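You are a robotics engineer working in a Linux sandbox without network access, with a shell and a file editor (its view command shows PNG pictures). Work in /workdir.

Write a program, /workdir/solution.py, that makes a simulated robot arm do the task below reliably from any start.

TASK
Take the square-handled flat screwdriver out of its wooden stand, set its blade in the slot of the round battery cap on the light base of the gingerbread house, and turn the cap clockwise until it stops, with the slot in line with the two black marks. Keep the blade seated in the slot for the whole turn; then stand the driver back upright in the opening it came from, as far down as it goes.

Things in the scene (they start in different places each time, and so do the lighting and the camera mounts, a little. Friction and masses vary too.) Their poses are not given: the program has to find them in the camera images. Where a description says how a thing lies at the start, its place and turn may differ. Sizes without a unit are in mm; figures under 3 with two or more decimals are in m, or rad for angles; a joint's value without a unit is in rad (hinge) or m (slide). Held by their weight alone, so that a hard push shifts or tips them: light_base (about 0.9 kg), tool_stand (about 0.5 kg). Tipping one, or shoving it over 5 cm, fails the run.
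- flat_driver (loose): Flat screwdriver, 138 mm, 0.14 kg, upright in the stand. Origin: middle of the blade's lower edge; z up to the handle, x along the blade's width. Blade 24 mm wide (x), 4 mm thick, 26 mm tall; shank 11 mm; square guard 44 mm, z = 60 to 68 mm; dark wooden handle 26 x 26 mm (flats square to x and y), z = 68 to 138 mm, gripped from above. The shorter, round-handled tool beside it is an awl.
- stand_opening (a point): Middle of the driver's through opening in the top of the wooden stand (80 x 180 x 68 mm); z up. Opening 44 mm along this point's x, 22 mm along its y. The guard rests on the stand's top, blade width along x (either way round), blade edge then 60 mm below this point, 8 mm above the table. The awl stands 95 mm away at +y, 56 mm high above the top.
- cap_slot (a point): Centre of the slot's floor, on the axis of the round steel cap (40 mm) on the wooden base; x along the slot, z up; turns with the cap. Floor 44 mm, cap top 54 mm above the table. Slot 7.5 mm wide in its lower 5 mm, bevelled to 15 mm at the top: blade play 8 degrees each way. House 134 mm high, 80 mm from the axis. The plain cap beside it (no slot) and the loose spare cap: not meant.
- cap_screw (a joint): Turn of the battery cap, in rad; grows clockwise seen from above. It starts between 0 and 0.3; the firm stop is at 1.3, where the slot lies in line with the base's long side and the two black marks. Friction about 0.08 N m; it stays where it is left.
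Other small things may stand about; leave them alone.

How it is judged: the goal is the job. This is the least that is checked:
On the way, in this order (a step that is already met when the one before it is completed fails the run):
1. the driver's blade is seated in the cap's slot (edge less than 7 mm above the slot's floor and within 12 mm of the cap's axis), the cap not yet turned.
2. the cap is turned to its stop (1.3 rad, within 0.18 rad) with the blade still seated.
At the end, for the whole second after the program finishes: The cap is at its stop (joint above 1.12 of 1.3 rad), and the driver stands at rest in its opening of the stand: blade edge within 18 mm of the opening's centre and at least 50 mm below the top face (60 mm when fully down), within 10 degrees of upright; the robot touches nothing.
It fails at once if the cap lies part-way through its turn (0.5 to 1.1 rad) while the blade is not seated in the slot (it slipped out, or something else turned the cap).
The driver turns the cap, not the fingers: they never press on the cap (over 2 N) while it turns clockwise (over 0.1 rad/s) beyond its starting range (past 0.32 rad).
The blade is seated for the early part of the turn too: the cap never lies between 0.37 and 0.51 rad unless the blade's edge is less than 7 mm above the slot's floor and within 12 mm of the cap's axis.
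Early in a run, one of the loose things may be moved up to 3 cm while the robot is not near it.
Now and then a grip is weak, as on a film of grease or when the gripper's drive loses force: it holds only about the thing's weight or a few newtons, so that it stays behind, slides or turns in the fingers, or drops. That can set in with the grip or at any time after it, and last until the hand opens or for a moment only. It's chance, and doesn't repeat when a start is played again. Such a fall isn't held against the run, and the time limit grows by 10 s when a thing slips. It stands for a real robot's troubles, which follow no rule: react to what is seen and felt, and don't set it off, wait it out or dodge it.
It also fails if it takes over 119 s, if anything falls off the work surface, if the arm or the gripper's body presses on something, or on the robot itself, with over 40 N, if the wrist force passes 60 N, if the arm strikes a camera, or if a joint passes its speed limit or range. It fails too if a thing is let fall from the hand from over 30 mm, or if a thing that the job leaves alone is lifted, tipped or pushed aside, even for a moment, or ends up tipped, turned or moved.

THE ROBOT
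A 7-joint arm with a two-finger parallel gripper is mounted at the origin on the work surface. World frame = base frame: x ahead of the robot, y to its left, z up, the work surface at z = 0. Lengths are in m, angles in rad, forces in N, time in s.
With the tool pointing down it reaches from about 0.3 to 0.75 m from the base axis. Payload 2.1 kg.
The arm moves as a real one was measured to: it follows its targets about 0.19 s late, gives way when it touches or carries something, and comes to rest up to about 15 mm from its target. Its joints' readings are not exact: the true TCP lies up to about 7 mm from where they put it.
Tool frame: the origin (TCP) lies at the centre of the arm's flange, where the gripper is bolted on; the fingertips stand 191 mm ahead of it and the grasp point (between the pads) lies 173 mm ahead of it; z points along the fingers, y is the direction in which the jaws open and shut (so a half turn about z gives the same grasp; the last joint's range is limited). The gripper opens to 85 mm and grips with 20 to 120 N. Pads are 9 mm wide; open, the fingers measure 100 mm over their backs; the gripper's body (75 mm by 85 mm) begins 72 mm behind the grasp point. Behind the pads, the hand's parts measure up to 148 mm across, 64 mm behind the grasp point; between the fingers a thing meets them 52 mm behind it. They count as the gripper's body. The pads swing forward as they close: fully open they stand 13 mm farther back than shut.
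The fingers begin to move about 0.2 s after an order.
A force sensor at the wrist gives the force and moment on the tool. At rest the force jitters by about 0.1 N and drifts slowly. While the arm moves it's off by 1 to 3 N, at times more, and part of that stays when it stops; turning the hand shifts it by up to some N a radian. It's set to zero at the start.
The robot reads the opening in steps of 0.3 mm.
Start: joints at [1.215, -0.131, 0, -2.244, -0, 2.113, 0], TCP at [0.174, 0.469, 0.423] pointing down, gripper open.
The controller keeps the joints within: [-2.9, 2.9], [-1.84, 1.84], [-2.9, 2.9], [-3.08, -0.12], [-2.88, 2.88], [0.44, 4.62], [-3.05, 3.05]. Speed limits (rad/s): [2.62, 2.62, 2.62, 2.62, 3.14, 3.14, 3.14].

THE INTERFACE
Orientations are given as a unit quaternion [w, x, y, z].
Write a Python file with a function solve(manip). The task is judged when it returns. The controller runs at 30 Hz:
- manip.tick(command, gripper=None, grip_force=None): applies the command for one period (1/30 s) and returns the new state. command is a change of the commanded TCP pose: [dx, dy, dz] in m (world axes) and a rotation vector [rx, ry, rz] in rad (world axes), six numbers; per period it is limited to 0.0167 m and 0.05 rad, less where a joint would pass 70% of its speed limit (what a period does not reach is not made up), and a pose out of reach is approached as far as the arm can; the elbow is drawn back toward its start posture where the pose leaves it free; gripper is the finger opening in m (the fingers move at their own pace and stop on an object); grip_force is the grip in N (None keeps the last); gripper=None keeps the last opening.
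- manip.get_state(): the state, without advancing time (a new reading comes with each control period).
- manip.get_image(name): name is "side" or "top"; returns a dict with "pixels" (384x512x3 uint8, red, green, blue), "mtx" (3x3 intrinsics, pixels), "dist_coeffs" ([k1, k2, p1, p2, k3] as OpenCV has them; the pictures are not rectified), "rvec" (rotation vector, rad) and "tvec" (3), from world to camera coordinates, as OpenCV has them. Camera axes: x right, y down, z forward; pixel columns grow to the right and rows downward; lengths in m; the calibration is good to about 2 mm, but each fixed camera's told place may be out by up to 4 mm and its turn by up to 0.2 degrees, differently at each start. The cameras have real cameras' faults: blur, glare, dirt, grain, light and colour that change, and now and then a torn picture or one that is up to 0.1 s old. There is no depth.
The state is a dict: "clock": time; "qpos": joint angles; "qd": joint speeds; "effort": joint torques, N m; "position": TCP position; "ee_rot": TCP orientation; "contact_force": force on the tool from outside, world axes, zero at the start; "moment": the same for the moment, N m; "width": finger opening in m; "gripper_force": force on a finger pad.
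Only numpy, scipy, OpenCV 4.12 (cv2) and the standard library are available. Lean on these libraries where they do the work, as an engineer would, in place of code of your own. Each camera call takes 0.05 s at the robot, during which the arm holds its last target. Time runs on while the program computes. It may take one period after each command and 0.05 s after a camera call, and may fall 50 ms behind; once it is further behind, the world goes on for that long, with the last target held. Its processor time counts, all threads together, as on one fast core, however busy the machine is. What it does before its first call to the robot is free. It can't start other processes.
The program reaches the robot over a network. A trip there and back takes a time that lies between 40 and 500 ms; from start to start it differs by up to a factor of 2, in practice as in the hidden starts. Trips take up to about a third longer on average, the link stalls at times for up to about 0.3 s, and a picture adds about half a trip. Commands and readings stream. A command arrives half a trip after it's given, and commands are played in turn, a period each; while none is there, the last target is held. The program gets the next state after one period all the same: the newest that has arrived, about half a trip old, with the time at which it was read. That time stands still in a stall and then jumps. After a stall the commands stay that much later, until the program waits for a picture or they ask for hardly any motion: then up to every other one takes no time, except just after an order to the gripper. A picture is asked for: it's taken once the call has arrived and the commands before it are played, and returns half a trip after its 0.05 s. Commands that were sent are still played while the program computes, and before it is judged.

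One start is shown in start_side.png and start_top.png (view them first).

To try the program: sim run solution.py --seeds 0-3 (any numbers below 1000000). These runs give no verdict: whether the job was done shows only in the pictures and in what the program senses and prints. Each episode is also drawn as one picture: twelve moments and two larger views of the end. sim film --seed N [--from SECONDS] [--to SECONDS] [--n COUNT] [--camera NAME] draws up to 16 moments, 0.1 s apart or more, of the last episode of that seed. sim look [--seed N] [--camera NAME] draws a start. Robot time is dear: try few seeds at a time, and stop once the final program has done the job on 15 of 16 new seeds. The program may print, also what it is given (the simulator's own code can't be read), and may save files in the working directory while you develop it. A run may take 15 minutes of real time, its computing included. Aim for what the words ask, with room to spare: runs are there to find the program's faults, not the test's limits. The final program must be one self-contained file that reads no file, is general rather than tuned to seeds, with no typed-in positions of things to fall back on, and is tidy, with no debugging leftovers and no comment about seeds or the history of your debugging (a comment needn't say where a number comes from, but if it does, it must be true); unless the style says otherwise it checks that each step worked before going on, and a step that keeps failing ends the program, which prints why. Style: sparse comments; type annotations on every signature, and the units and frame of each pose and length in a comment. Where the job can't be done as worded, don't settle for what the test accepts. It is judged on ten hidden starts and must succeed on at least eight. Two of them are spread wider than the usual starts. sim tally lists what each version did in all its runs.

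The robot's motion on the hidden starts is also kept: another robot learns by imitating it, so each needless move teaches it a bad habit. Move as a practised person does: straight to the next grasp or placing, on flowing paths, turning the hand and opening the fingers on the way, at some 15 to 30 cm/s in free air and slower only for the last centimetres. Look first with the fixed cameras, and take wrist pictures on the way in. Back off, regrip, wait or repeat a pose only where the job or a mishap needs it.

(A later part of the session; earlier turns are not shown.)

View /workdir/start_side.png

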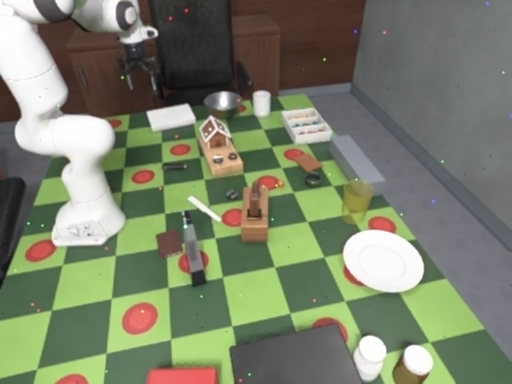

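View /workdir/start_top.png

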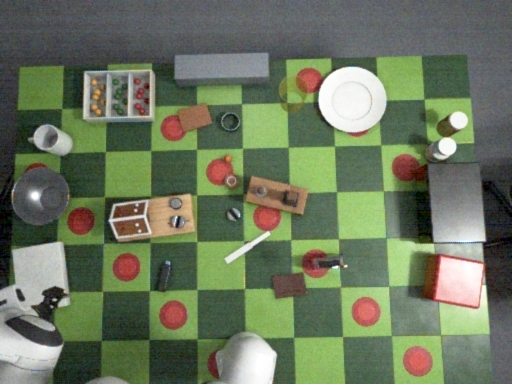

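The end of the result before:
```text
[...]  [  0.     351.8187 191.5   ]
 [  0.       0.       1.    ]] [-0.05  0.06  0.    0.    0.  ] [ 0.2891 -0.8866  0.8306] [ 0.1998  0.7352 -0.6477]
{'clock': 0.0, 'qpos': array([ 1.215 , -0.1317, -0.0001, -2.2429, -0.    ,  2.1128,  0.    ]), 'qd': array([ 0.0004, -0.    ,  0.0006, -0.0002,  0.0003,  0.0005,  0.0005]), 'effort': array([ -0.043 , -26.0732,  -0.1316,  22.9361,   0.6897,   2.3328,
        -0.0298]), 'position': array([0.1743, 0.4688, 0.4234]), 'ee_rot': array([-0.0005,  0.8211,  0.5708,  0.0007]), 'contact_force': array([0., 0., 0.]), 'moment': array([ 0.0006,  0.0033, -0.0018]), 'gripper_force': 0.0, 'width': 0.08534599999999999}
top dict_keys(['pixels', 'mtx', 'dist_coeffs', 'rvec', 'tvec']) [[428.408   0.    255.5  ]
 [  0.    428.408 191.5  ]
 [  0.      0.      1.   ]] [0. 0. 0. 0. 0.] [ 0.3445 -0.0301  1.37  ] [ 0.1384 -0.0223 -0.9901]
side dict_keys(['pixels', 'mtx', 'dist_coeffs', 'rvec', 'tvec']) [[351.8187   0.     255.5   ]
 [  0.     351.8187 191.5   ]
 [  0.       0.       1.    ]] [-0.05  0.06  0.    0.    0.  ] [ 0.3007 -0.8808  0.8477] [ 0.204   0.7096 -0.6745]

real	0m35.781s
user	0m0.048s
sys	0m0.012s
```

```bash
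cd /workdir; i=0; for n in 849363 683222 331054 544073 508025 321603 55278 668146 879115 753338 953273 28657; do mv data/cap_$n.pkl data/s$i.pkl; i=$((i+1)); done; python -c "
import pickle,numpy as np,cv2
ims=[]
for s in range(12):
  d=pickle.load(open(f'data/s{s}.pkl','rb'))
  ims.append(np.hstack([d['top'][k]['pixels'][110:270,60:440,::-1] for k in range(2)]))
cv2.imwrite('/tmp/a.png',np.vstack([np.hstack(ims[i*2:i*2+2]) for i in range(6)]))
"; ls pics
```

View /tmp/a.png

```text
look_1.png
look_2.png
look_3.png
look_4.png
```

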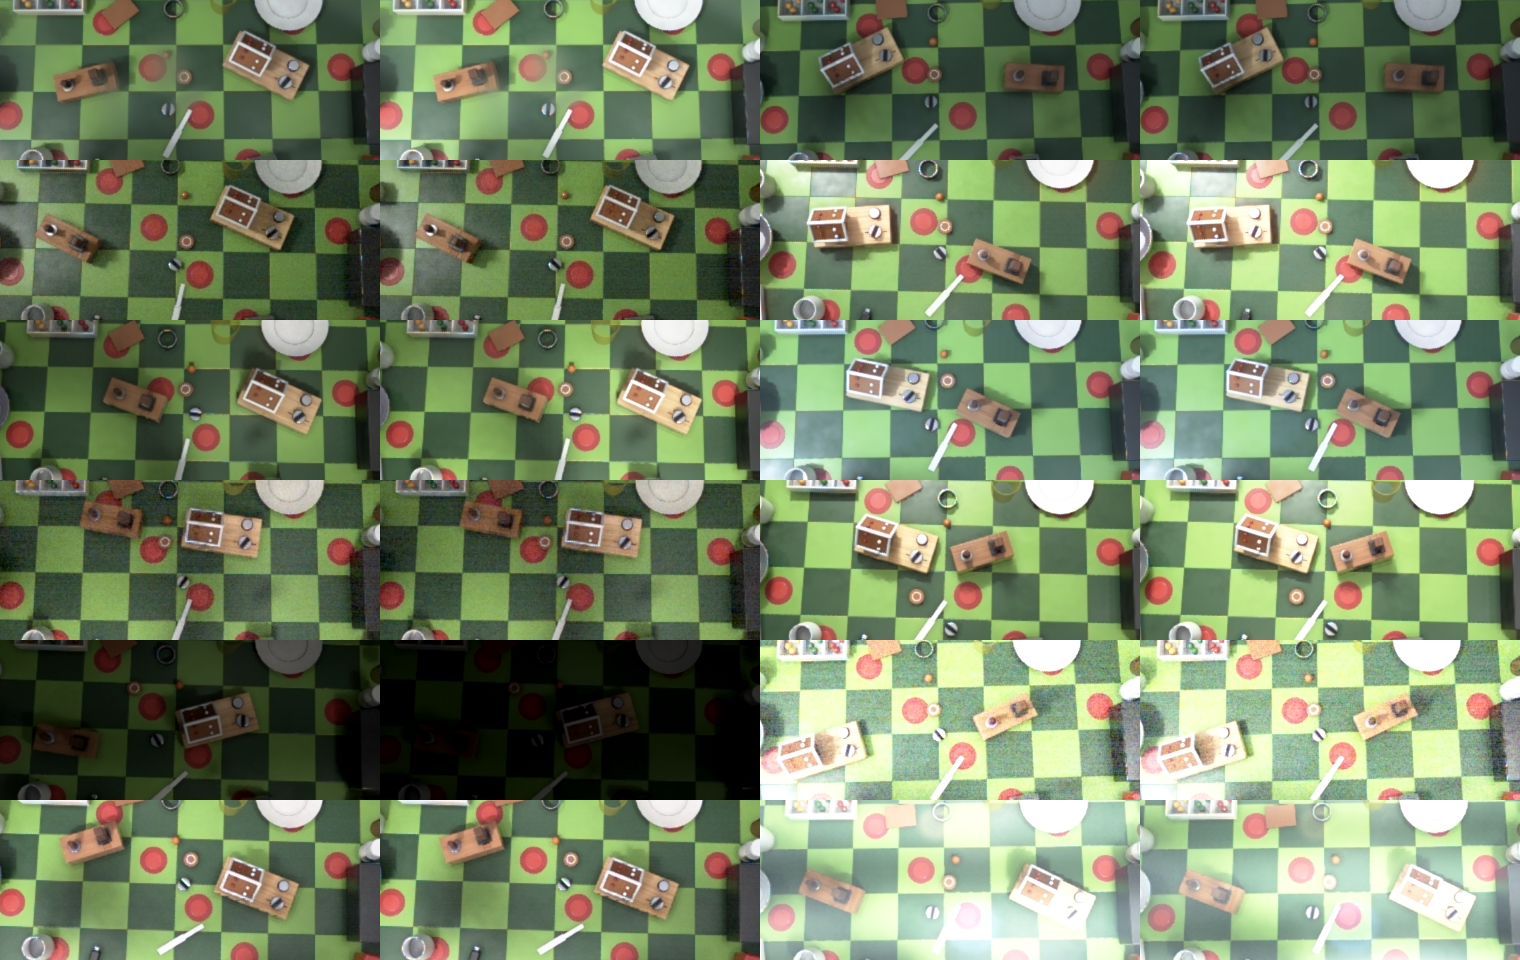

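```bash
cd /workdir; sim film --seed 7 --n 2; sim look --seed 7 --camera foo; python -c "
import pickle,numpy as np,cv2
d=pickle.load(open(f'data/s7.pkl','rb'))
t=np.mean([i['pixels'] for i in d['top']],0).astype(np.uint8)[...,::-1];s=np.mean([i['pixels'] for i in d['side']],0).astype(np.uint8)[...,::-1]
a=cv2.resize(t[135:215,145:325],None,fx=9,fy=9,interpolation=cv2.INTER_CUBIC)
d=pickle.load(open(f'data/s2.pkl','rb'));s2=np.mean([i['pixels'] for i in d['side']],0).astype(np.uint8)[...,::-1]
b=cv2.resize(np.hstack([s[120:240,230:320],s2[170:290,250:340]]),None,fx=9,fy=9,interpolation=cv2.INTER_CUBIC)
cv2.imwrite('/tmp/a.png',np.vstack([a,b]))
"
```

View /tmp/a.png

```text
picture: /workdir/pics/part_0_7.png
refused: cameras: side, top
```

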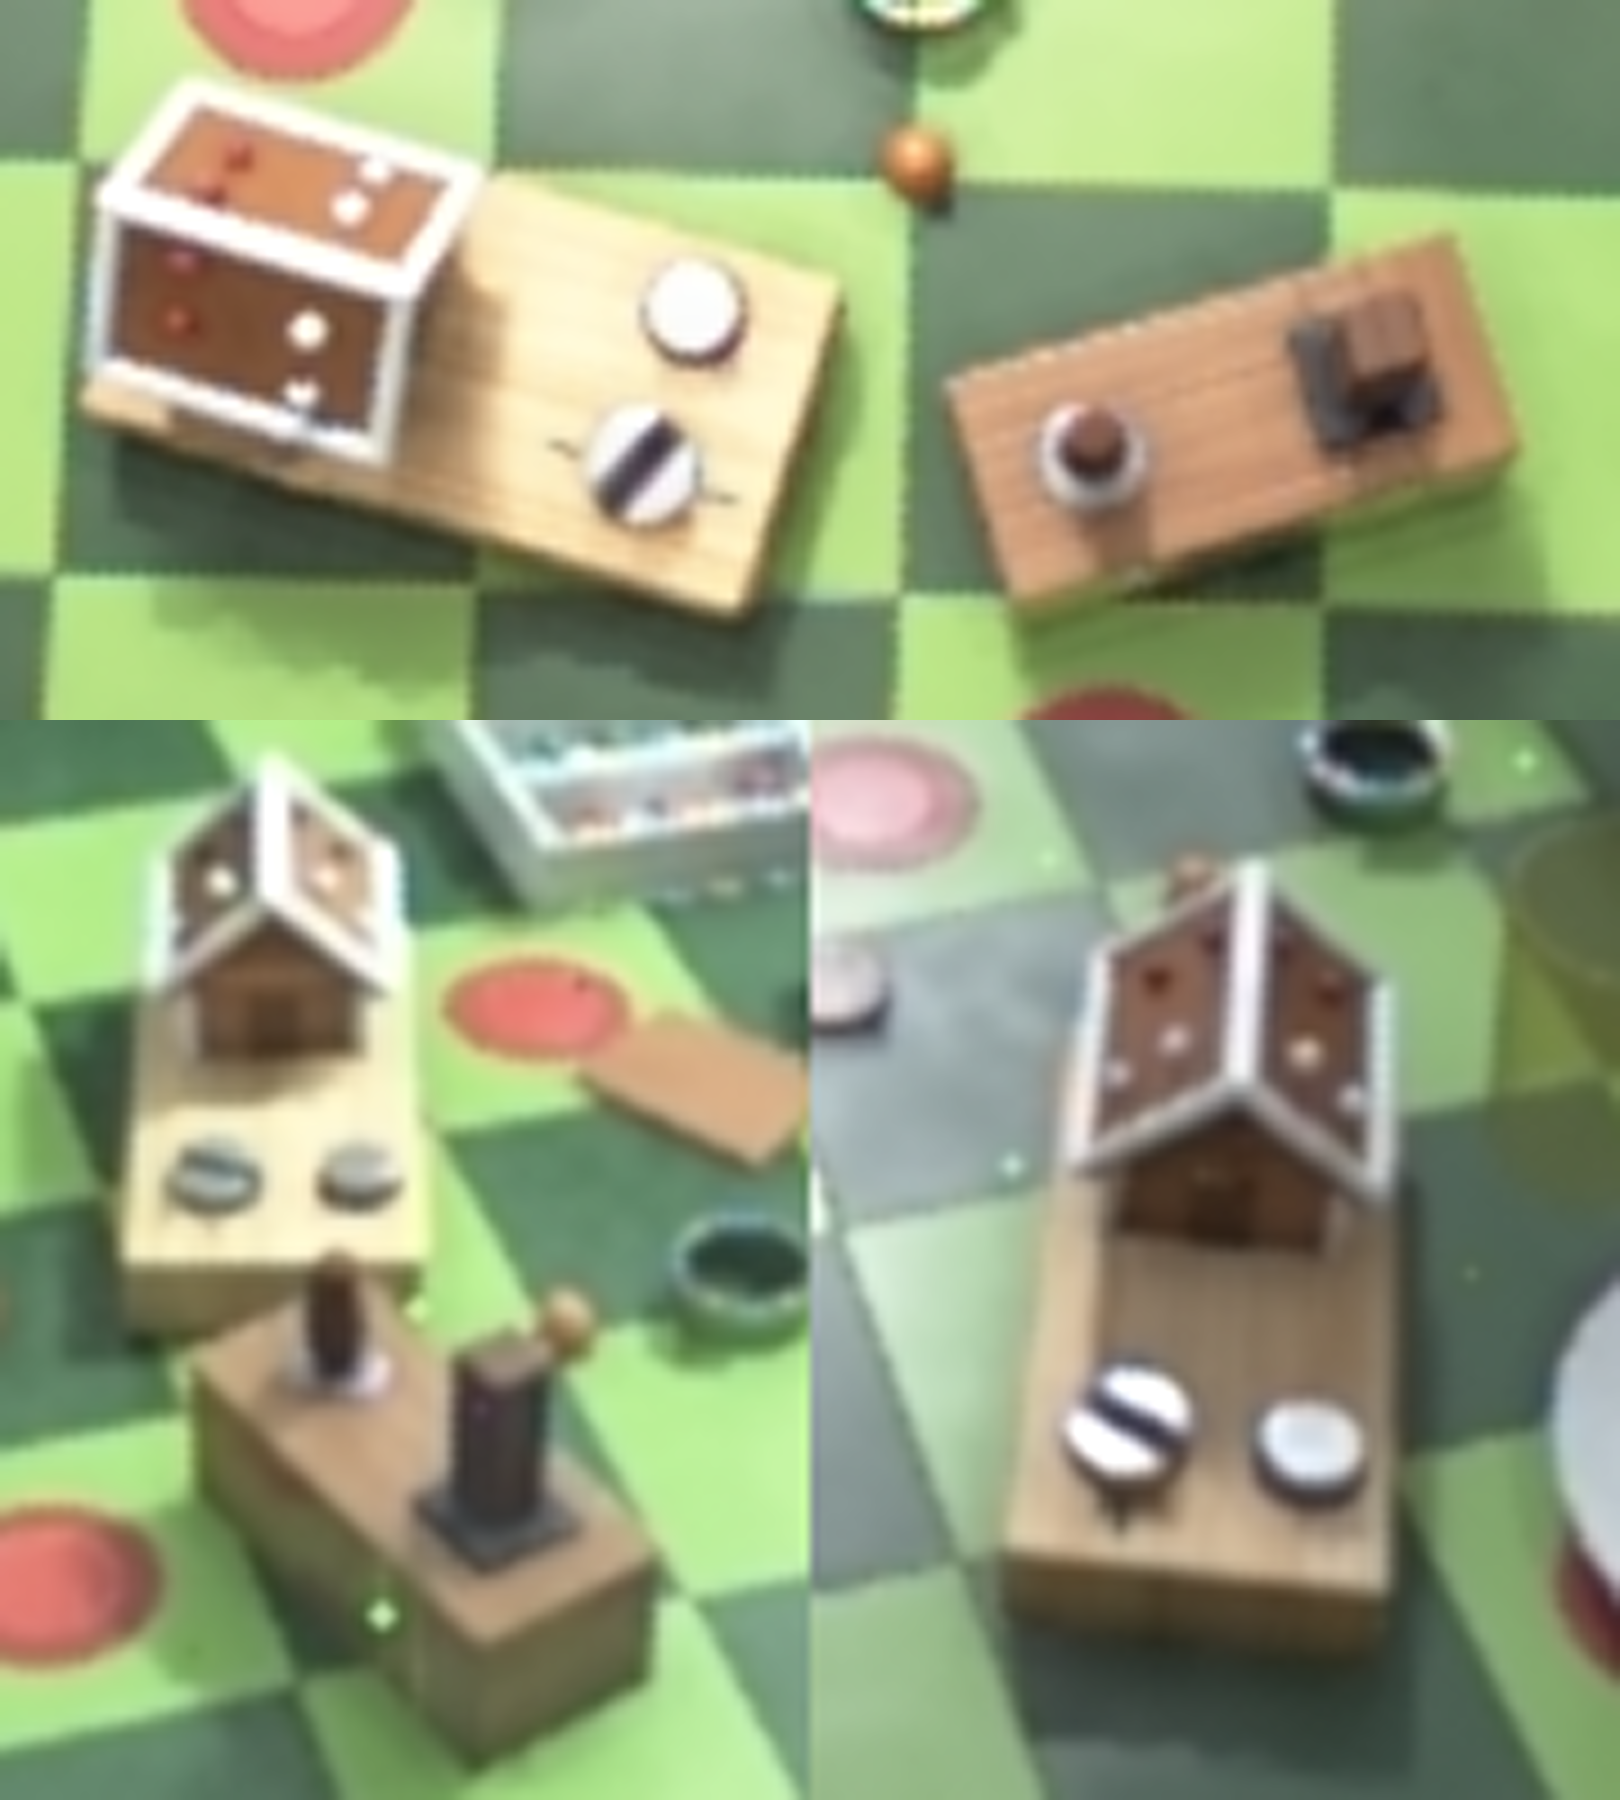

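View /workdir/pics/part_0_7.png

```bash
cd /workdir; cat > /tmp/m.py <<'E'
import pickle,numpy as np,cv2
np.set_printoptions(precision=1,suppress=True)
def ray(i,uv):
    R=cv2.Rodrigues(np.array(i['rvec']))[0];C=-R.T@np.array(i['tvec'])
    n=cv2.undistortPoints(np.array([[uv]],float),np.array(i['mtx']),np.array(i['dist_coeffs']))[0,0]
    d=R.T@np.r_[n,1];return C,d/np.linalg.norm(d)
d=pickle.load(open('data/s7.pkl','rb'))
T=lambda x,y:(145+(x+.5)/9-.5,135+(y+.5)/9-.5)
S=lambda x,y:(230+(x+.5)/9-.5,120+(y-720+.5)/9-.5)
def tri(a,b):
    A=np.zeros((3,3));r=np.zeros(3)
    for C,v in (ray(d['top'][0],T(*a)),ray(d['side'][0],S(*b))):
        M=np.eye(3)-np.outer(v,v);A+=M;r+=M@C
    return np.linalg.solve(A,r)*1000
P=dict(cap=tri((643,463),(213,1168)),plain=tri((692,307),(360,1168)),c1=tri((742,615),(120,1258)),c2=tri((842,282),(432,1260)),
 rf=tri((408,283),(272,905)),rb=tri((108,195),(272,760)),e1=tri((380,455),(155,985)),e2=tri((472,175),(402,980)),e3=tri((98,368),(160,860)),e4=tri((192,92),(392,850)),
 s1=tri((1522,450),(487,1640)),s2=tri((1452,232),(657,1555)),s3=tri((1015,605),(190,1365)),h=tri((1385,330),(503,1355)),awl=tri((1090,437),(335,1265)))
o=P['cap'];ex=P['c2']-P['c1'];ex[2]=0;ex/=np.linalg.norm(ex);ey=np.cross([0,0,1],ex)
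for k,v in P.items():print(k,v,np.array([(v-o)@ex,(v-o)@ey]))
def pl(a,z):
    C,v=ray(d['top'][0],T(*a));p=(C+v*(z/1000-C[2])/v[2])*1000;return np.array([(p-o)@ex,(p-o)@ey])
print(pl((80,408),40),pl((552,440),40),pl((738,498),40))
for a in [(1522,450),(1452,232),(1015,605),(943,385)]:print(pl(a,68))
print(pl((1385,330),146),pl((1090,455),72))
E
python /tmp/m.py
```

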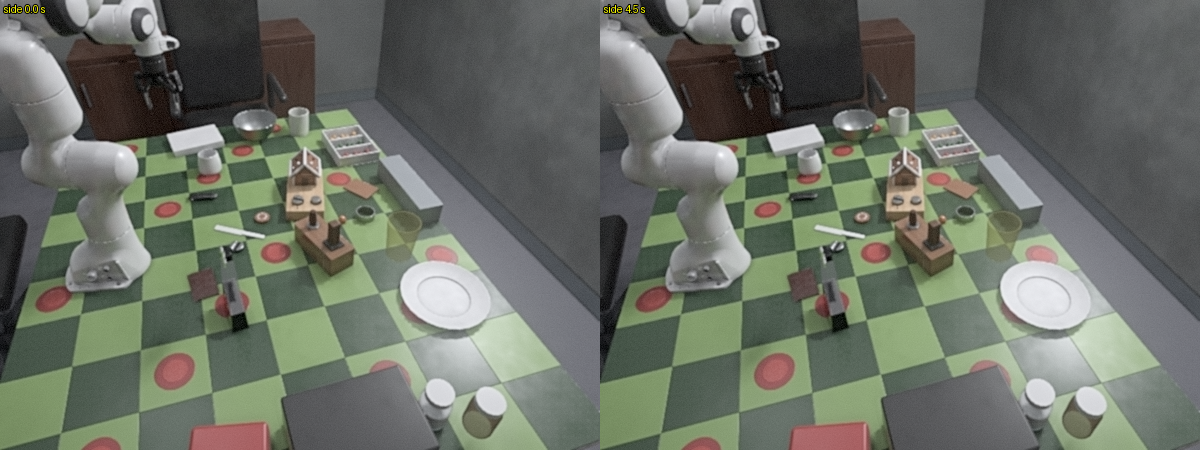

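```text
cap [533.1  85.   54.1] [0. 0.]
plain [589.4  70.5  51.8] [58.1 -0.3]
c1 [484.2  49.7  45.8] [-38.9 -46.1]
c2 [602.9  19.9  39.9] [ 83.5 -46.1]
rf [578.8 155.7 127.1] [27.  79.7]
rb [604.8 252.5 136. ] [ 28.7 180. ]
e1 [529.7 168.4  89. ] [-23.7  80.1]
e2 [627.3 142.4  88.5] [77.4 78.6]
e3 [556.4 264.5  87.7] [-21.1 179.8]
e4 [653.  237.8  90.3] [ 79.  177.5]
s1 [ 545.6 -212.3   71. ] [  84.6 -285.3]
s2 [ 618.  -187.8   68. ] [ 148.8 -243.8]
s3 [488.3 -43.5  66.2] [ -12.1 -135.5]
h [ 568.6 -159.   146.9] [  93.9 -227.9]
awl [537.2 -66.7 120.4] [  40.9 -146.1]
[-29.9 195.5] [ 3.4 34.9] [  1.4 -32.6]
[  84.8 -285.5]
[ 151.  -243.8]
[ -11.8 -135.5]
[ 53.7 -91.8]
[  95.6 -227.9] [  43.3 -146.2]
```

```bash
cd /workdir; (for s in $(seq 24 119); do for c in top side; do f=$(sim look --seed $s --camera $c | awk '{print $2}'); mv $f looks/${c}_$s.png; done; done) > /dev/null 2>&1 &
cat > dev/grid.py <<'E'
import pickle,numpy as np,cv2
ims=[]
for s in (3,7):
  d=pickle.load(open(f'data/s{s}.pkl','rb'))
  row=[]
  for c in ('top','side'):
    i=d[c][0]
    X,Y=np.meshgrid(np.arange(-.1,.9,.002),np.arange(-.75,.75,.002),indexing='ij')
    uv=cv2.projectPoints(np.stack([X,Y,0*X],-1).reshape(-1,3),np.array(i['rvec']),np.array(i['tvec']),np.array(i['mtx']),np.array(i['dist_coeffs']))[0].reshape(*X.shape,2).astype(np.float32)
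    row.append(cv2.remap(i['pixels'][...,::-1].copy(),uv,None,cv2.INTER_LINEAR))
  ims.append(np.hstack(row))
cv2.imwrite('/tmp/a.png',np.vstack(ims))
E
python dev/grid.py; wait
```

View /tmp/a.png

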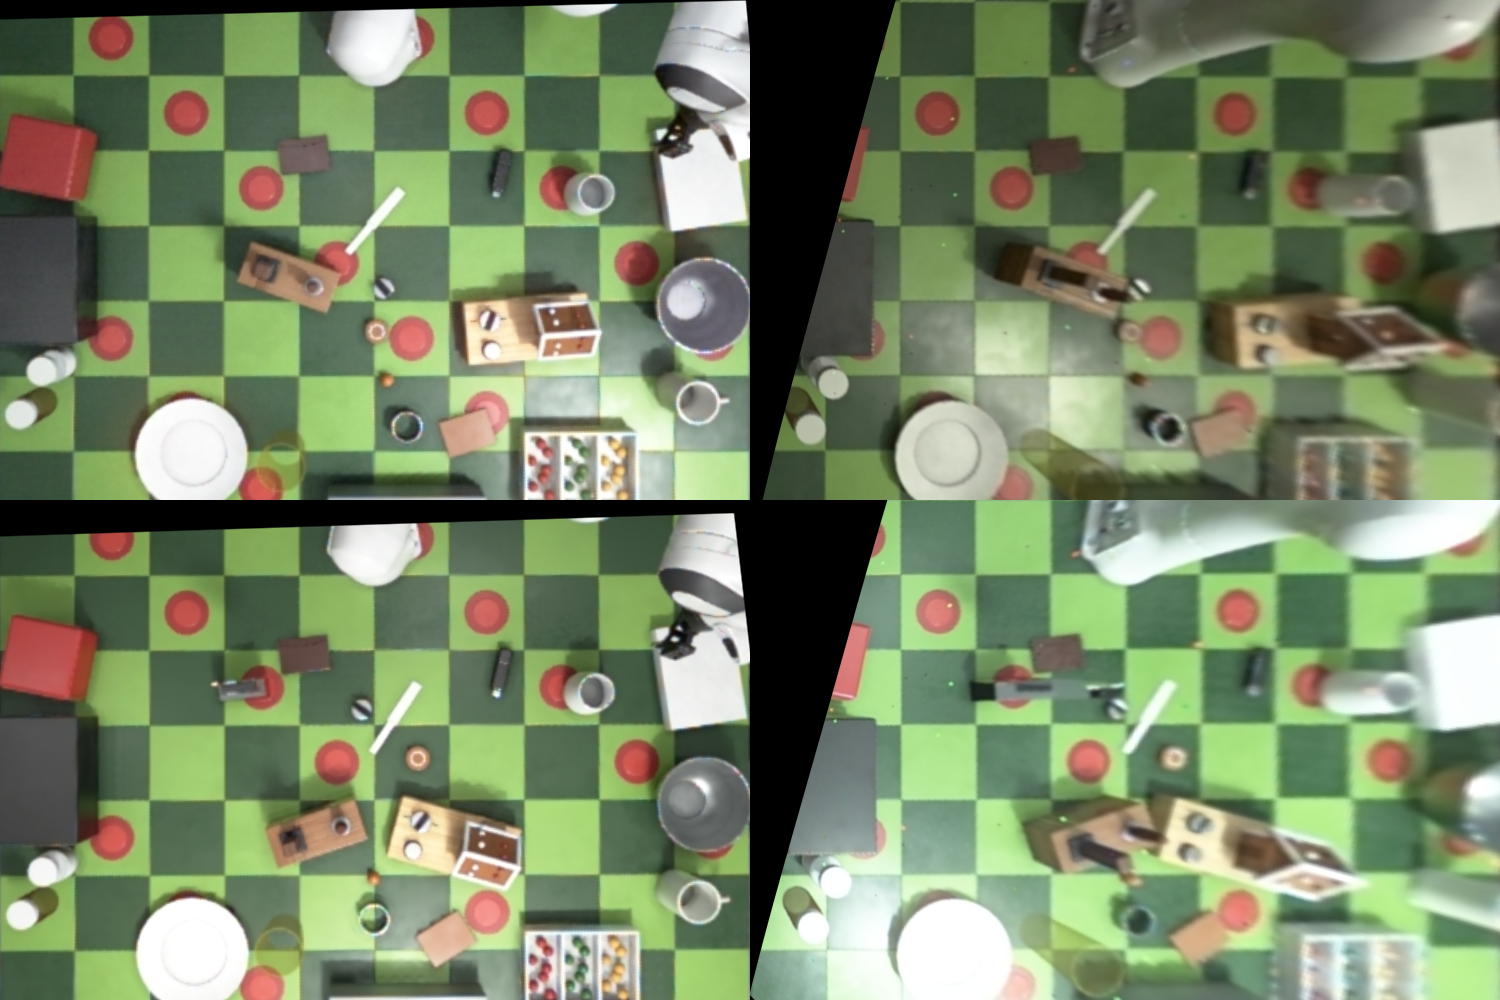

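```bash
cd /workdir; cat > dev/vis.py <<'E'
from __future__ import annotations

from dataclasses import dataclass
from typing import Any, Callable, Sequence

import cv2
import numpy as np
from scipy.spatial import ConvexHull
from scipy.spatial.transform import Rotation

Array = np.ndarray


def rot_z(angle: float) -> Array:
    c, s = np.cos(angle), np.sin(angle)
    return np.array([[c, -s, 0.0], [s, c, 0.0], [0.0, 0.0, 1.0]])


def edge_field(pixels: Array) -> Array:
    """Per pixel: edge direction as a doubled-angle vector, saturated (0:2) and not (2:4)."""
    img = cv2.GaussianBlur(pixels.astype(np.float32), (0, 0), 0.6)
    level = cv2.GaussianBlur(img.mean(2), (0, 0), 8) + 4.0
    mix = np.array([[0.33, 0.34, 0.33], [1.0, -1.0, 0.0], [0.3, 0.3, -0.6]], np.float32)
    img = cv2.transform(img, mix)
    gx = cv2.Scharr(img, cv2.CV_32F, 1, 0, scale=1 / 32)
    gy = cv2.Scharr(img, cv2.CV_32F, 0, 1, scale=1 / 32)
    add = np.ones((1, 3), np.float32)
    xx, yy, xy = (cv2.transform(a * b, add) for a, b in ((gx, gx), (gy, gy), (gx, gy)))
    power = xx + yy
    knee = 3 * np.median(power[::4, ::4]) + (0.05 * level) ** 2
    soft = power + knee
    sharp = np.sqrt(soft * knee) * (1 + power / knee) ** 0.15
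    return cv2.merge([(xx - yy) / soft, 2 * xy / soft, (xx - yy) / sharp, 2 * xy / sharp])


def sample(image: Array, uv: Array) -> Array:
    uv = uv.astype(np.float32)
    return cv2.remap(image, uv, None, cv2.INTER_LINEAR)


class View:
    def __init__(self, shot: dict[str, Any]) -> None:
        self.pixels = np.asarray(shot["pixels"])
        self.mtx = np.asarray(shot["mtx"], float)
        self.dist = np.asarray(shot["dist_coeffs"], float)
        self.rot = cv2.Rodrigues(np.asarray(shot["rvec"], float))[0]
        self.eye = -self.rot.T @ np.asarray(shot["tvec"], float).ravel()
        self.edges = edge_field(self.pixels)

    def project(self, points: Array) -> Array:
        cam = (points - self.eye) @ self.rot.T
        x, y = cam[..., 0] / cam[..., 2], cam[..., 1] / cam[..., 2]
        k1, k2, p1, p2, k3 = self.dist
        r2 = x * x + y * y
        gain = 1 + r2 * (k1 + r2 * (k2 + r2 * k3))
        u = x * gain + 2 * p1 * x * y + p2 * (r2 + 2 * x * x)
        v = y * gain + 2 * p2 * x * y + p1 * (r2 + 2 * y * y)
        return np.stack([self.mtx[0, 0] * u + self.mtx[0, 2], self.mtx[1, 1] * v + self.mtx[1, 2]], -1)


class Shape:
    """Edge samples and convex solids of a thing; m, in the thing's own frame."""

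    def __init__(self) -> None:
        self.points = np.zeros((0, 3))
        self.tangents = np.zeros((0, 3))
        self.weights = np.zeros(0)
        self.solids: list[Array] = []

    def line(self, a: Sequence[float], b: Sequence[float], weight: float = 1.0) -> None:
        a, b = np.asarray(a, float), np.asarray(b, float)
        length = np.linalg.norm(b - a)
        n = max(1, round(length / 0.008))
        at = (np.arange(n)[:, None] + 0.5) / n
        self.points = np.vstack([self.points, a + at * (b - a)])
        self.tangents = np.vstack([self.tangents, np.tile((b - a) / length, (n, 1))])
        self.weights = np.r_[self.weights, np.full(n, weight * length / n)]

    def loop(self, corners: Array, weight: float = 1.0) -> None:
        for a, b in zip(corners, np.roll(corners, -1, 0)):
            self.line(a, b, weight)

    def solid(self, corners: Array) -> None:
        self.solids.append(np.unique(ConvexHull(corners).equations.round(6), axis=0))

    def prism(self, outline: Array, z0: float, z1: float, top: float, foot: float, upright: float) -> None:
        low, high = (np.c_[outline, np.full(len(outline), z)] for z in (z0, z1))
        self.solid(np.vstack([low, high]))
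        if top:
            self.loop(high, top)
        if foot:
            self.loop(low, foot)
        if upright:
            for a, b in zip(low, high):
                self.line(a, b, upright)

    def visible(self, eye: Array) -> Array:
        seen = np.ones(len(self.points), bool)
        ray = eye - self.points
        for planes in self.solids:
            depth = self.points @ planes[:, :3].T + planes[:, 3] + 0.0005
            rate = ray @ planes[:, :3].T
            cross = -depth / np.where(np.abs(rate) < 1e-9, 1e-9, rate)
            enter = np.where(rate < 0, cross, 0).max(1)
            leave = np.where(rate >= 0, cross, 1).min(1)
            seen &= np.maximum(enter, 0) >= leave
        return seen


def rect(x0: float, x1: float, y0: float, y1: float) -> Array:
    return np.array([[x0, y0], [x1, y0], [x1, y1], [x0, y1]])


def disc(x: float, y: float, radius: float) -> Array:
    a = np.linspace(0, 2 * np.pi, 14, endpoint=False)
    return np.c_[x + radius * np.cos(a), y + radius * np.sin(a)]


BP = dict(x0=-.032, x1=.088, y0=-.045, y1=.195, h=.040, px=.058, py=0., pr=.018, ph=.050, hx=.028, hy=.130,
          ry=.045, ex=.046, ez=.092, rx=.005, rz=.128, ic=.008, cr=.02)
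SP = dict(y0=-.045, ax=.095, ar=.017, w=.04, l=.18)


def base_shape(p=BP) -> Shape:
    s = Shape()
    s.prism(rect(p['x0'], p['x1'], p['y0'], p['y1']), 0, p['h'], 1, 0.5, 0.5)
    s.prism(disc(0, 0, p['cr']), p['h'], 0.054, 2, 1, 0)
    s.prism(disc(p['px'], p['py'], p['pr']), p['h'], p['ph'], 2, 1, 0)
    hx, hy = p['hx'], p['hy']
    s.prism(rect(hx - .04, hx + .04, hy - .04, hy + .04), p['h'], 0.085, 0, 0, 0)
    roof = []
    for side in (-1, 1):
        panel = np.array([[hx + side * x, hy + y, z] for x, y, z in
                          ((p['rx'], -p['ry'], p['rz']), (p['ex'], -p['ry'], p['ez']), (p['ex'], p['ry'], p['ez']), (p['rx'], p['ry'], p['rz']))])
        s.loop(panel, 1)
        roof.append(panel)
    s.solid(np.vstack(roof) - [0, 0, 0.001])
    return s


def stand_shape(p=SP, driver=True) -> Shape:
    s = Shape()
    s.prism(rect(-p['w'], p['w'], p['y0'], p['y0'] + p['l']), 0, 0.068, 1, 0.5, 0.5)
    s.prism(disc(0, p['ax'], p['ar']), 0.068, 0.072, 1, 0, 0)
    s.prism(disc(0, p['ax'], 0.010), 0.072, 0.124, 0.5, 0, 0)
    if driver:
        s.prism(rect(-.022, .022, -.022, .022), 0.068, 0.076, 0.7, 0.5, 0)
        s.prism(rect(-.013, .013, -.013, .013), 0.076, 0.146, 0.5, 0, 0.5)
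    return s


def place(points: Array, poses: Array) -> Array:
    """Own-frame points (n, 3) under poses (m, 3: x, y, yaw) -> world (m, n, 3)."""
    c, s = np.cos(poses[:, 2:3]), np.sin(poses[:, 2:3])
    x, y, z = points.T
    return np.stack([poses[:, :1] + c * x - s * y, poses[:, 1:2] + s * x + c * y, z + 0 * c], -1)


def matcher(shape: Shape, view: View, near: Array, sharp: bool) -> Callable[[Array], Array]:
    turn = rot_z(near[2])
    seen = shape.visible(turn.T @ (view.eye - [near[0], near[1], 0]))
    points = shape.points[seen]
    world = place(points, near[None])[0]
    along = view.project(world + 0.001 * shape.tangents[seen] @ turn.T) - view.project(world)
    twice = 2 * np.arctan2(along[:, 1], along[:, 0])
    weight = shape.weights[seen] * np.linalg.norm(along, axis=1)
    probe = -np.c_[np.cos(twice), np.sin(twice)] * (weight / weight.sum())[:, None]
    band = slice(2, 4) if sharp else slice(0, 2)

    def score(poses: Array) -> Array:
        return np.einsum("mnk,nk->m", sample(view.edges, view.project(place(points, poses)))[..., band], probe)

    return score


CUBE = np.stack(np.meshgrid(*[[0, -1, 1]] * 3), -1).reshape(-1, 3)


def climb(score: Callable[[Array], Array], start: Array, step: Array, levels: int) -> tuple[Array, float]:
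    best = np.array(start, float)
    for level in range(levels):
        for _ in range(4):
            trials = best + CUBE * step / 2 ** level
            values = score(trials)
            best = trials[values.argmax()]
            if values.argmax() == 0:
                break
    return best, float(values.max())


def candidates(view: View, outline: Array, height: float, count: int) -> list[Array]:
    cell = 0.004
    xs, ys = np.arange(0.15, 0.92, cell), np.arange(-0.68, 0.68, cell)
    grid = np.stack([*np.meshgrid(xs, ys), np.full((len(ys), len(xs)), height)], -1)
    flat = sample(view.pixels, view.project(grid))
    edges = cv2.GaussianBlur(edge_field(flat)[..., :2], (0, 0), 0.8)
    rgb = cv2.GaussianBlur(flat.astype(np.float32), (0, 0), 1.0)
    warm = np.clip(12 * (rgb[..., 0] - rgb[..., 1]) / (rgb[..., 0] + rgb[..., 1] + 6), -1, 1)
    warm = cv2.blur(warm, (9, 9))
    centre = outline.mean(0)
    rim = Shape()
    rim.loop(np.c_[outline - centre, np.zeros(4)])
    points, tangents = rim.points[::2], rim.tangents[::2]
    pad = int(np.linalg.norm(points, axis=1).max() / cell) + 2
    h, w = len(ys) - 2 * pad, len(xs) - 2 * pad
    yaws = np.arange(0, np.pi, np.pi / 40)
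    maps = np.zeros((len(yaws), h, w), np.float32)
    for total, yaw in zip(maps, yaws):
        across = edges @ np.array([np.cos(2 * yaw), np.sin(2 * yaw)], np.float32)
        sides = (across, -across)
        for point, tangent in zip(points @ rot_z(yaw).T / cell, tangents):
            i, j = np.round(point[:2]).astype(int) + pad
            total += sides[int(abs(tangent[0]) > 0.5)][j:j + h, i:i + w]
        total /= len(points)
        for point in points[::4] @ rot_z(yaw).T / cell * 0.6:
            i, j = np.round(point[:2]).astype(int) + pad
            total += warm[j:j + h, i:i + w] * (0.25 / len(points[::4]))
    found = []
    for _ in range(count):
        k, j, i = np.unravel_index(maps.argmax(), maps.shape)
        maps[np.arange(k - 2, k + 3) % len(yaws), max(j - 3, 0):j + 4, max(i - 3, 0):i + 4] = -9
        for yaw in (yaws[k], yaws[k] - np.pi):
            found.append(np.r_[[xs[i + pad], ys[j + pad]] - rot_z(yaw)[:2, :2] @ centre, yaw])
    return found


STEP = np.array([0.003, 0.003, 0.03])


def find(shape: Shape, outline: Array, height: float, top: View, side: View):
    res = []
    for pose in candidates(top, outline, height, 6):
        pose, a = climb(matcher(shape, top, pose, False), pose, STEP, 2)
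        _, b = climb(matcher(shape, side, pose, False), pose, STEP * [1, 1, 0.3], 2)
        res.append((a + b, a, b, pose))
    res.sort(key=lambda r: -r[0])
    return res


def refine(shape, view, pose):
    pose, q = climb(matcher(shape, view, pose, False), pose, STEP * [1, 1, .5], 2)
    pose, v = climb(matcher(shape, view, pose, True), pose, STEP / 3, 3)
    return pose, q, v
E
cat > dev/calib.py <<'E'
# offline only: camera pose from the tablecloth
import sys,pickle,numpy as np,cv2,os
sys.path.insert(0,'dev')
from vis import *
from scipy.optimize import minimize
cv2.setNumThreads(1)
P=[];T=[]
for x in np.arange(-.1,.81,.15):
  for y in np.arange(-.59,.6,.015):P.append((x+0,y,0));T.append((0,1,0))
for y in np.arange(-.6,.61,.15):
  for x in np.arange(-.09,.9,.015):P.append((x,y,0));T.append((1,0,0))
P=np.array(P,float);T=np.array(T,float)
def fine(shot):
    v=View(shot);rv=np.array(shot['rvec'],float).ravel();tv=np.array(shot['tvec'],float).ravel()
    K=v.mtx;D=v.dist
    for rng in (5,3,2,1.5):
        uv,J=cv2.projectPoints(P,rv,tv,K,D);uv=uv[:,0];J=J[:,:6].reshape(-1,2,6)
        t=cv2.projectPoints(P+.001*T,rv,tv,K,D)[0][:,0]-uv;t/=np.linalg.norm(t,axis=1)[:,None];n=np.c_[-t[:,1],t[:,0]]
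        o=np.linspace(-rng,rng,41);E=sample(v.edges,uv[:,None]+o[None,:,None]*n[:,None])
        a=2*np.arctan2(n[:,1],n[:,0]);s=E[...,2]*np.cos(a)[:,None]+E[...,3]*np.sin(a)[:,None]
        m=s.max(1);ww=np.clip(s-.6*m[:,None],0,None)+1e-9;d=(ww*o).sum(1)/ww.sum(1);w0=(m>.8)*1.
        A=np.einsum('nk,nkj->nj',n,J);w=w0
        for _ in range(6):
            x=np.linalg.lstsq(A*w[:,None],d*w,rcond=None)[0];r=A@x-d;w=w0/np.sqrt(1+(r/.4)**2)**1.5
        rv=rv+x[:3];tv=tv+x[3:]
    return dict(shot,rvec=rv,tvec=tv),float((w0*(abs(r)<.5)).mean())
def hp(shot):
    im=cv2.undistort(shot['pixels'],np.array(shot['mtx']),np.array(shot['dist_coeffs']))[...,1].astype(np.float32)
    g=cv2.GaussianBlur(im,(0,0),2);m=cv2.GaussianBlur(im,(0,0),16);return np.tanh((g-m)/(cv2.GaussianBlur(abs(g-m),(0,0),16)+.5))
def coarse(shot,ref):
    a,b=hp(ref),hp(shot);K=np.array(ref['mtx'])
    Q=np.array([[-.05,-.6,0],[.9,-.6,0],[.9,.6,0],[-.05,.6,0],[.4,0,0.]]);q=cv2.projectPoints(Q,np.array(ref['rvec']),np.array(ref['tvec']),K,None)[0]
    mask=np.zeros(a.shape,np.uint8);cv2.fillConvexPoly(mask,q[:4].astype(np.int32),1)
    r=cv2.matchTemplate(b,a[130:330,120:400],cv2.TM_CCOEFF_NORMED)[100:161,90:151];j,i=np.unravel_index(r.argmax(),r.shape)
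    H=np.array([[1,0,30-i],[0,1,30-j],[0,0,1]],np.float32)
    _,H=cv2.findTransformECC(b,a,H,cv2.MOTION_HOMOGRAPHY,(3,60,1e-5),mask,5)
    q2=cv2.perspectiveTransform(q,np.linalg.inv(H))
    _,rv,tv=cv2.solvePnP(Q,q2,K,None,np.array(ref['rvec'],float).reshape(3,1).copy(),np.array(ref['tvec'],float).reshape(3,1).copy(),True)
    return dict(shot,rvec=rv.ravel(),tvec=tv.ravel())
def one(s):
    ref=pickle.load(open('data/s10.pkl','rb'));o={}
    for c in('top','side'):
        r=ref[c][0];sh=dict(r,pixels=cv2.imread(f'looks/{c}_{s}.png')[...,::-1].copy())
        try: sh,q=fine(coarse(sh,r))
        except Exception as e: q=0
        o[c]=[sh];o['q'+c]=q
    pickle.dump(o,open(f'data/l{s}.pkl','wb'));return s,round(o['qtop'],2),round(o['qside'],2)
if __name__=='__main__':
    np.set_printoptions(precision=1,suppress=True)
    for s in range(12):
        d=pickle.load(open(f'data/s{s}.pkl','rb'));out=[]
        for c in('top','side'):
            f,q=fine(d[c][0]);a,b=View(f),View(d[c][0])
            for p in ([.55,-.25,.05],[.55,.2,.05]):
                r=b.rot.T@a.rot@(p-a.eye);out.append(((b.eye+r*(p[2]-b.eye[2])/r[2])-p)[:2]*1000)
        print(s,*out)
    from multiprocessing import Pool
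    print(Pool(4).map(one,range(120)))
E
OMP_NUM_THREADS=1 python dev/calib.py
```

```text
0 [3.4 1.6] [4.4 1.8] [-1.5 -1.4] [-1.3 -1.8]
1 [-3.  8.] [-3.   7.4] [-0.1 -3.7] [-0.3 -7.1]
2 [6.  0.6] [6.  1.3] [3.9 3.3] [2.9 3. ]
3 [ 1.4 -2.5] [ 1.3 -2.1] [ 0.3 -2.1] [ 0.2 -6.5]
4 [-4.1 -0.8] [-2.4 -1.8] [-2.9 -1. ] [-3.8 -0.8]
5 [-1.4  0.8] [0.1 0.3] [-0.3  0.9] [-1.1  0.7]
6 [-0.8 -1.9] [-2.1 -1.7] [1.4 2. ] [1.5 1.3]
7 [-0.3 -1.4] [-1.2 -1.7] [-1.9  1.7] [-3.4  0.5]
8 [ 0.1 -2. ] [ 1.2 -1.7] [-1.5 -6.1] [-1.8 -9.4]
9 [5.1 1.6] [6.1 1.6] [-3.3  1.6] [-4.8  1.4]
10 [-0.4 -0.4] [ 1.1 -0.8] [-0.8  5.4] [-0.9  7.6]
11 [-4.8 -0.7] [-5.3 -0.7] [1.2 1.7] [0.4 3.4]
[(0, 0.64, 0.51), (1, 0.66, 0.51), (2, 0.64, 0.52), (3, 0.62, 0.51), (4, 0.66, 0.57), (5, 0.65, 0.44), (6, 0.65, 0.58), (7, 0.67, 0.54), (8, 0.64, 0.57), (9, 0.53, 0.49), (10, 0.64, 0.51), (11, 0.55, 0.58), (12, 0.67, 0.62), (13, 0.62, 0.46), (14, 0.66, 0.57), (15, 0.65, 0.57), (16, 0.63, 0.58), (17, 0.64, 0.48), (18, 0.49, 0.51), (19, 0.63, 0.61), (20, 0.61, 0.59), (21, 0.65, 0.53), (22, 0.64, 0.56), (23, 0.67, 0.59), (24, 0.65, 0.51), (25, 0.65, 0.59), (26, 0.68, 0.45), (27, 0.65, 0.58), (28, 0.64, 0.59), (29, 0.64, 0.45), (30, 0.64, 0.58), (31, 0.61, 0.43), (32, 0.63, 0.49), (33, 0.63, 0.54), (34, 0.62, 0.56), (35, 0.67, 0.6), (36, 0.64, 0.58), (37, 0.54, 0.49), (38, 0.63, 0.58), (39, 0.64, 0.61), (40, 0.6, 0.47), (41, 0.65, 0.55), (42, 0.67, 0.54), (43, 0.65, 0.56), (44, 0.65, 0.48), (45, 0.66, 0.49), (46, 0.68, 0.55), (47, 0.68, 0.56), (48, 0.66, 0.52), (49, 0.65, 0.5), (50, 0.66, 0.6), (51, 0.63, 0.46), (52, 0.67, 0.6), (53, 0.66, 0.61), (54, 0.65, 0.58), (55, 0.64, 0.55), (56, 0.57, 0.54), (57, 0.64, 0.49), (58, 0.68, 0.6), (59, 0.64, 0.54), (60, 0.64, 0.57), (61, 0.66, 0.58), (62, 0.68, 0.62), (63, 0.66, 0.52), (64, 0.65, 0.55), (65, 0.64, 0.6), (66, 0.66, 0.55), (67, 0.62, 0.53), (68, 0.64, 0.57), (69, 0.6, 0.54), (70, 0.62, 0.58), (71, 0.66, 0.33), (72, 0.59, 0.53), (73, 0.64, 0.56), (74, 0.62, 0.41), (75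, 0.67, 0.57), (76, 0.54, 0.63), (77, 0.63, 0.47), (78, 0.61, 0.48), (79, 0.66, 0.59), (80, 0.66, 0.59), (81, 0.66, 0.6), (82, 0.66, 0.58), (83, 0.65, 0.55), (84, 0.65, 0.59), (85, 0.65, 0.59), (86, 0.61, 0.48), (87, 0.59, 0.54), (88, 0.67, 0.59), (89, 0.64, 0.47), (90, 0.67, 0.58), (91, 0.6, 0.49), (92, 0.67, 0.44), (93, 0.63, 0.52), (94, 0.61, 0.47), (95, 0.62, 0.58), (96, 0.65, 0.47), (97, 0.64, 0.51), (98, 0.64, 0.55), (99, 0.63, 0.51), (100, 0.62, 0.5), (101, 0.61, 0.61), (102, 0.63, 0.6), (103, 0.67, 0.53), (104, 0.62, 0.36), (105, 0.59, 0.51), (106, 0.66, 0.48), (107, 0.65, 0.59), (108, 0.65, 0.58), (109, 0.63, 0.63), (110, 0.55, 0.55), (111, 0.66, 0.58), (112, 0.67, 0.58), (113, 0.65, 0.6), (114, 0.66, 0.45), (115, 0.6, 0.54), (116, 0.44, 0.54), (117, 0.64, 0.6), (118, 0.57, 0.5), (119, 0.65, 0.61)]
```

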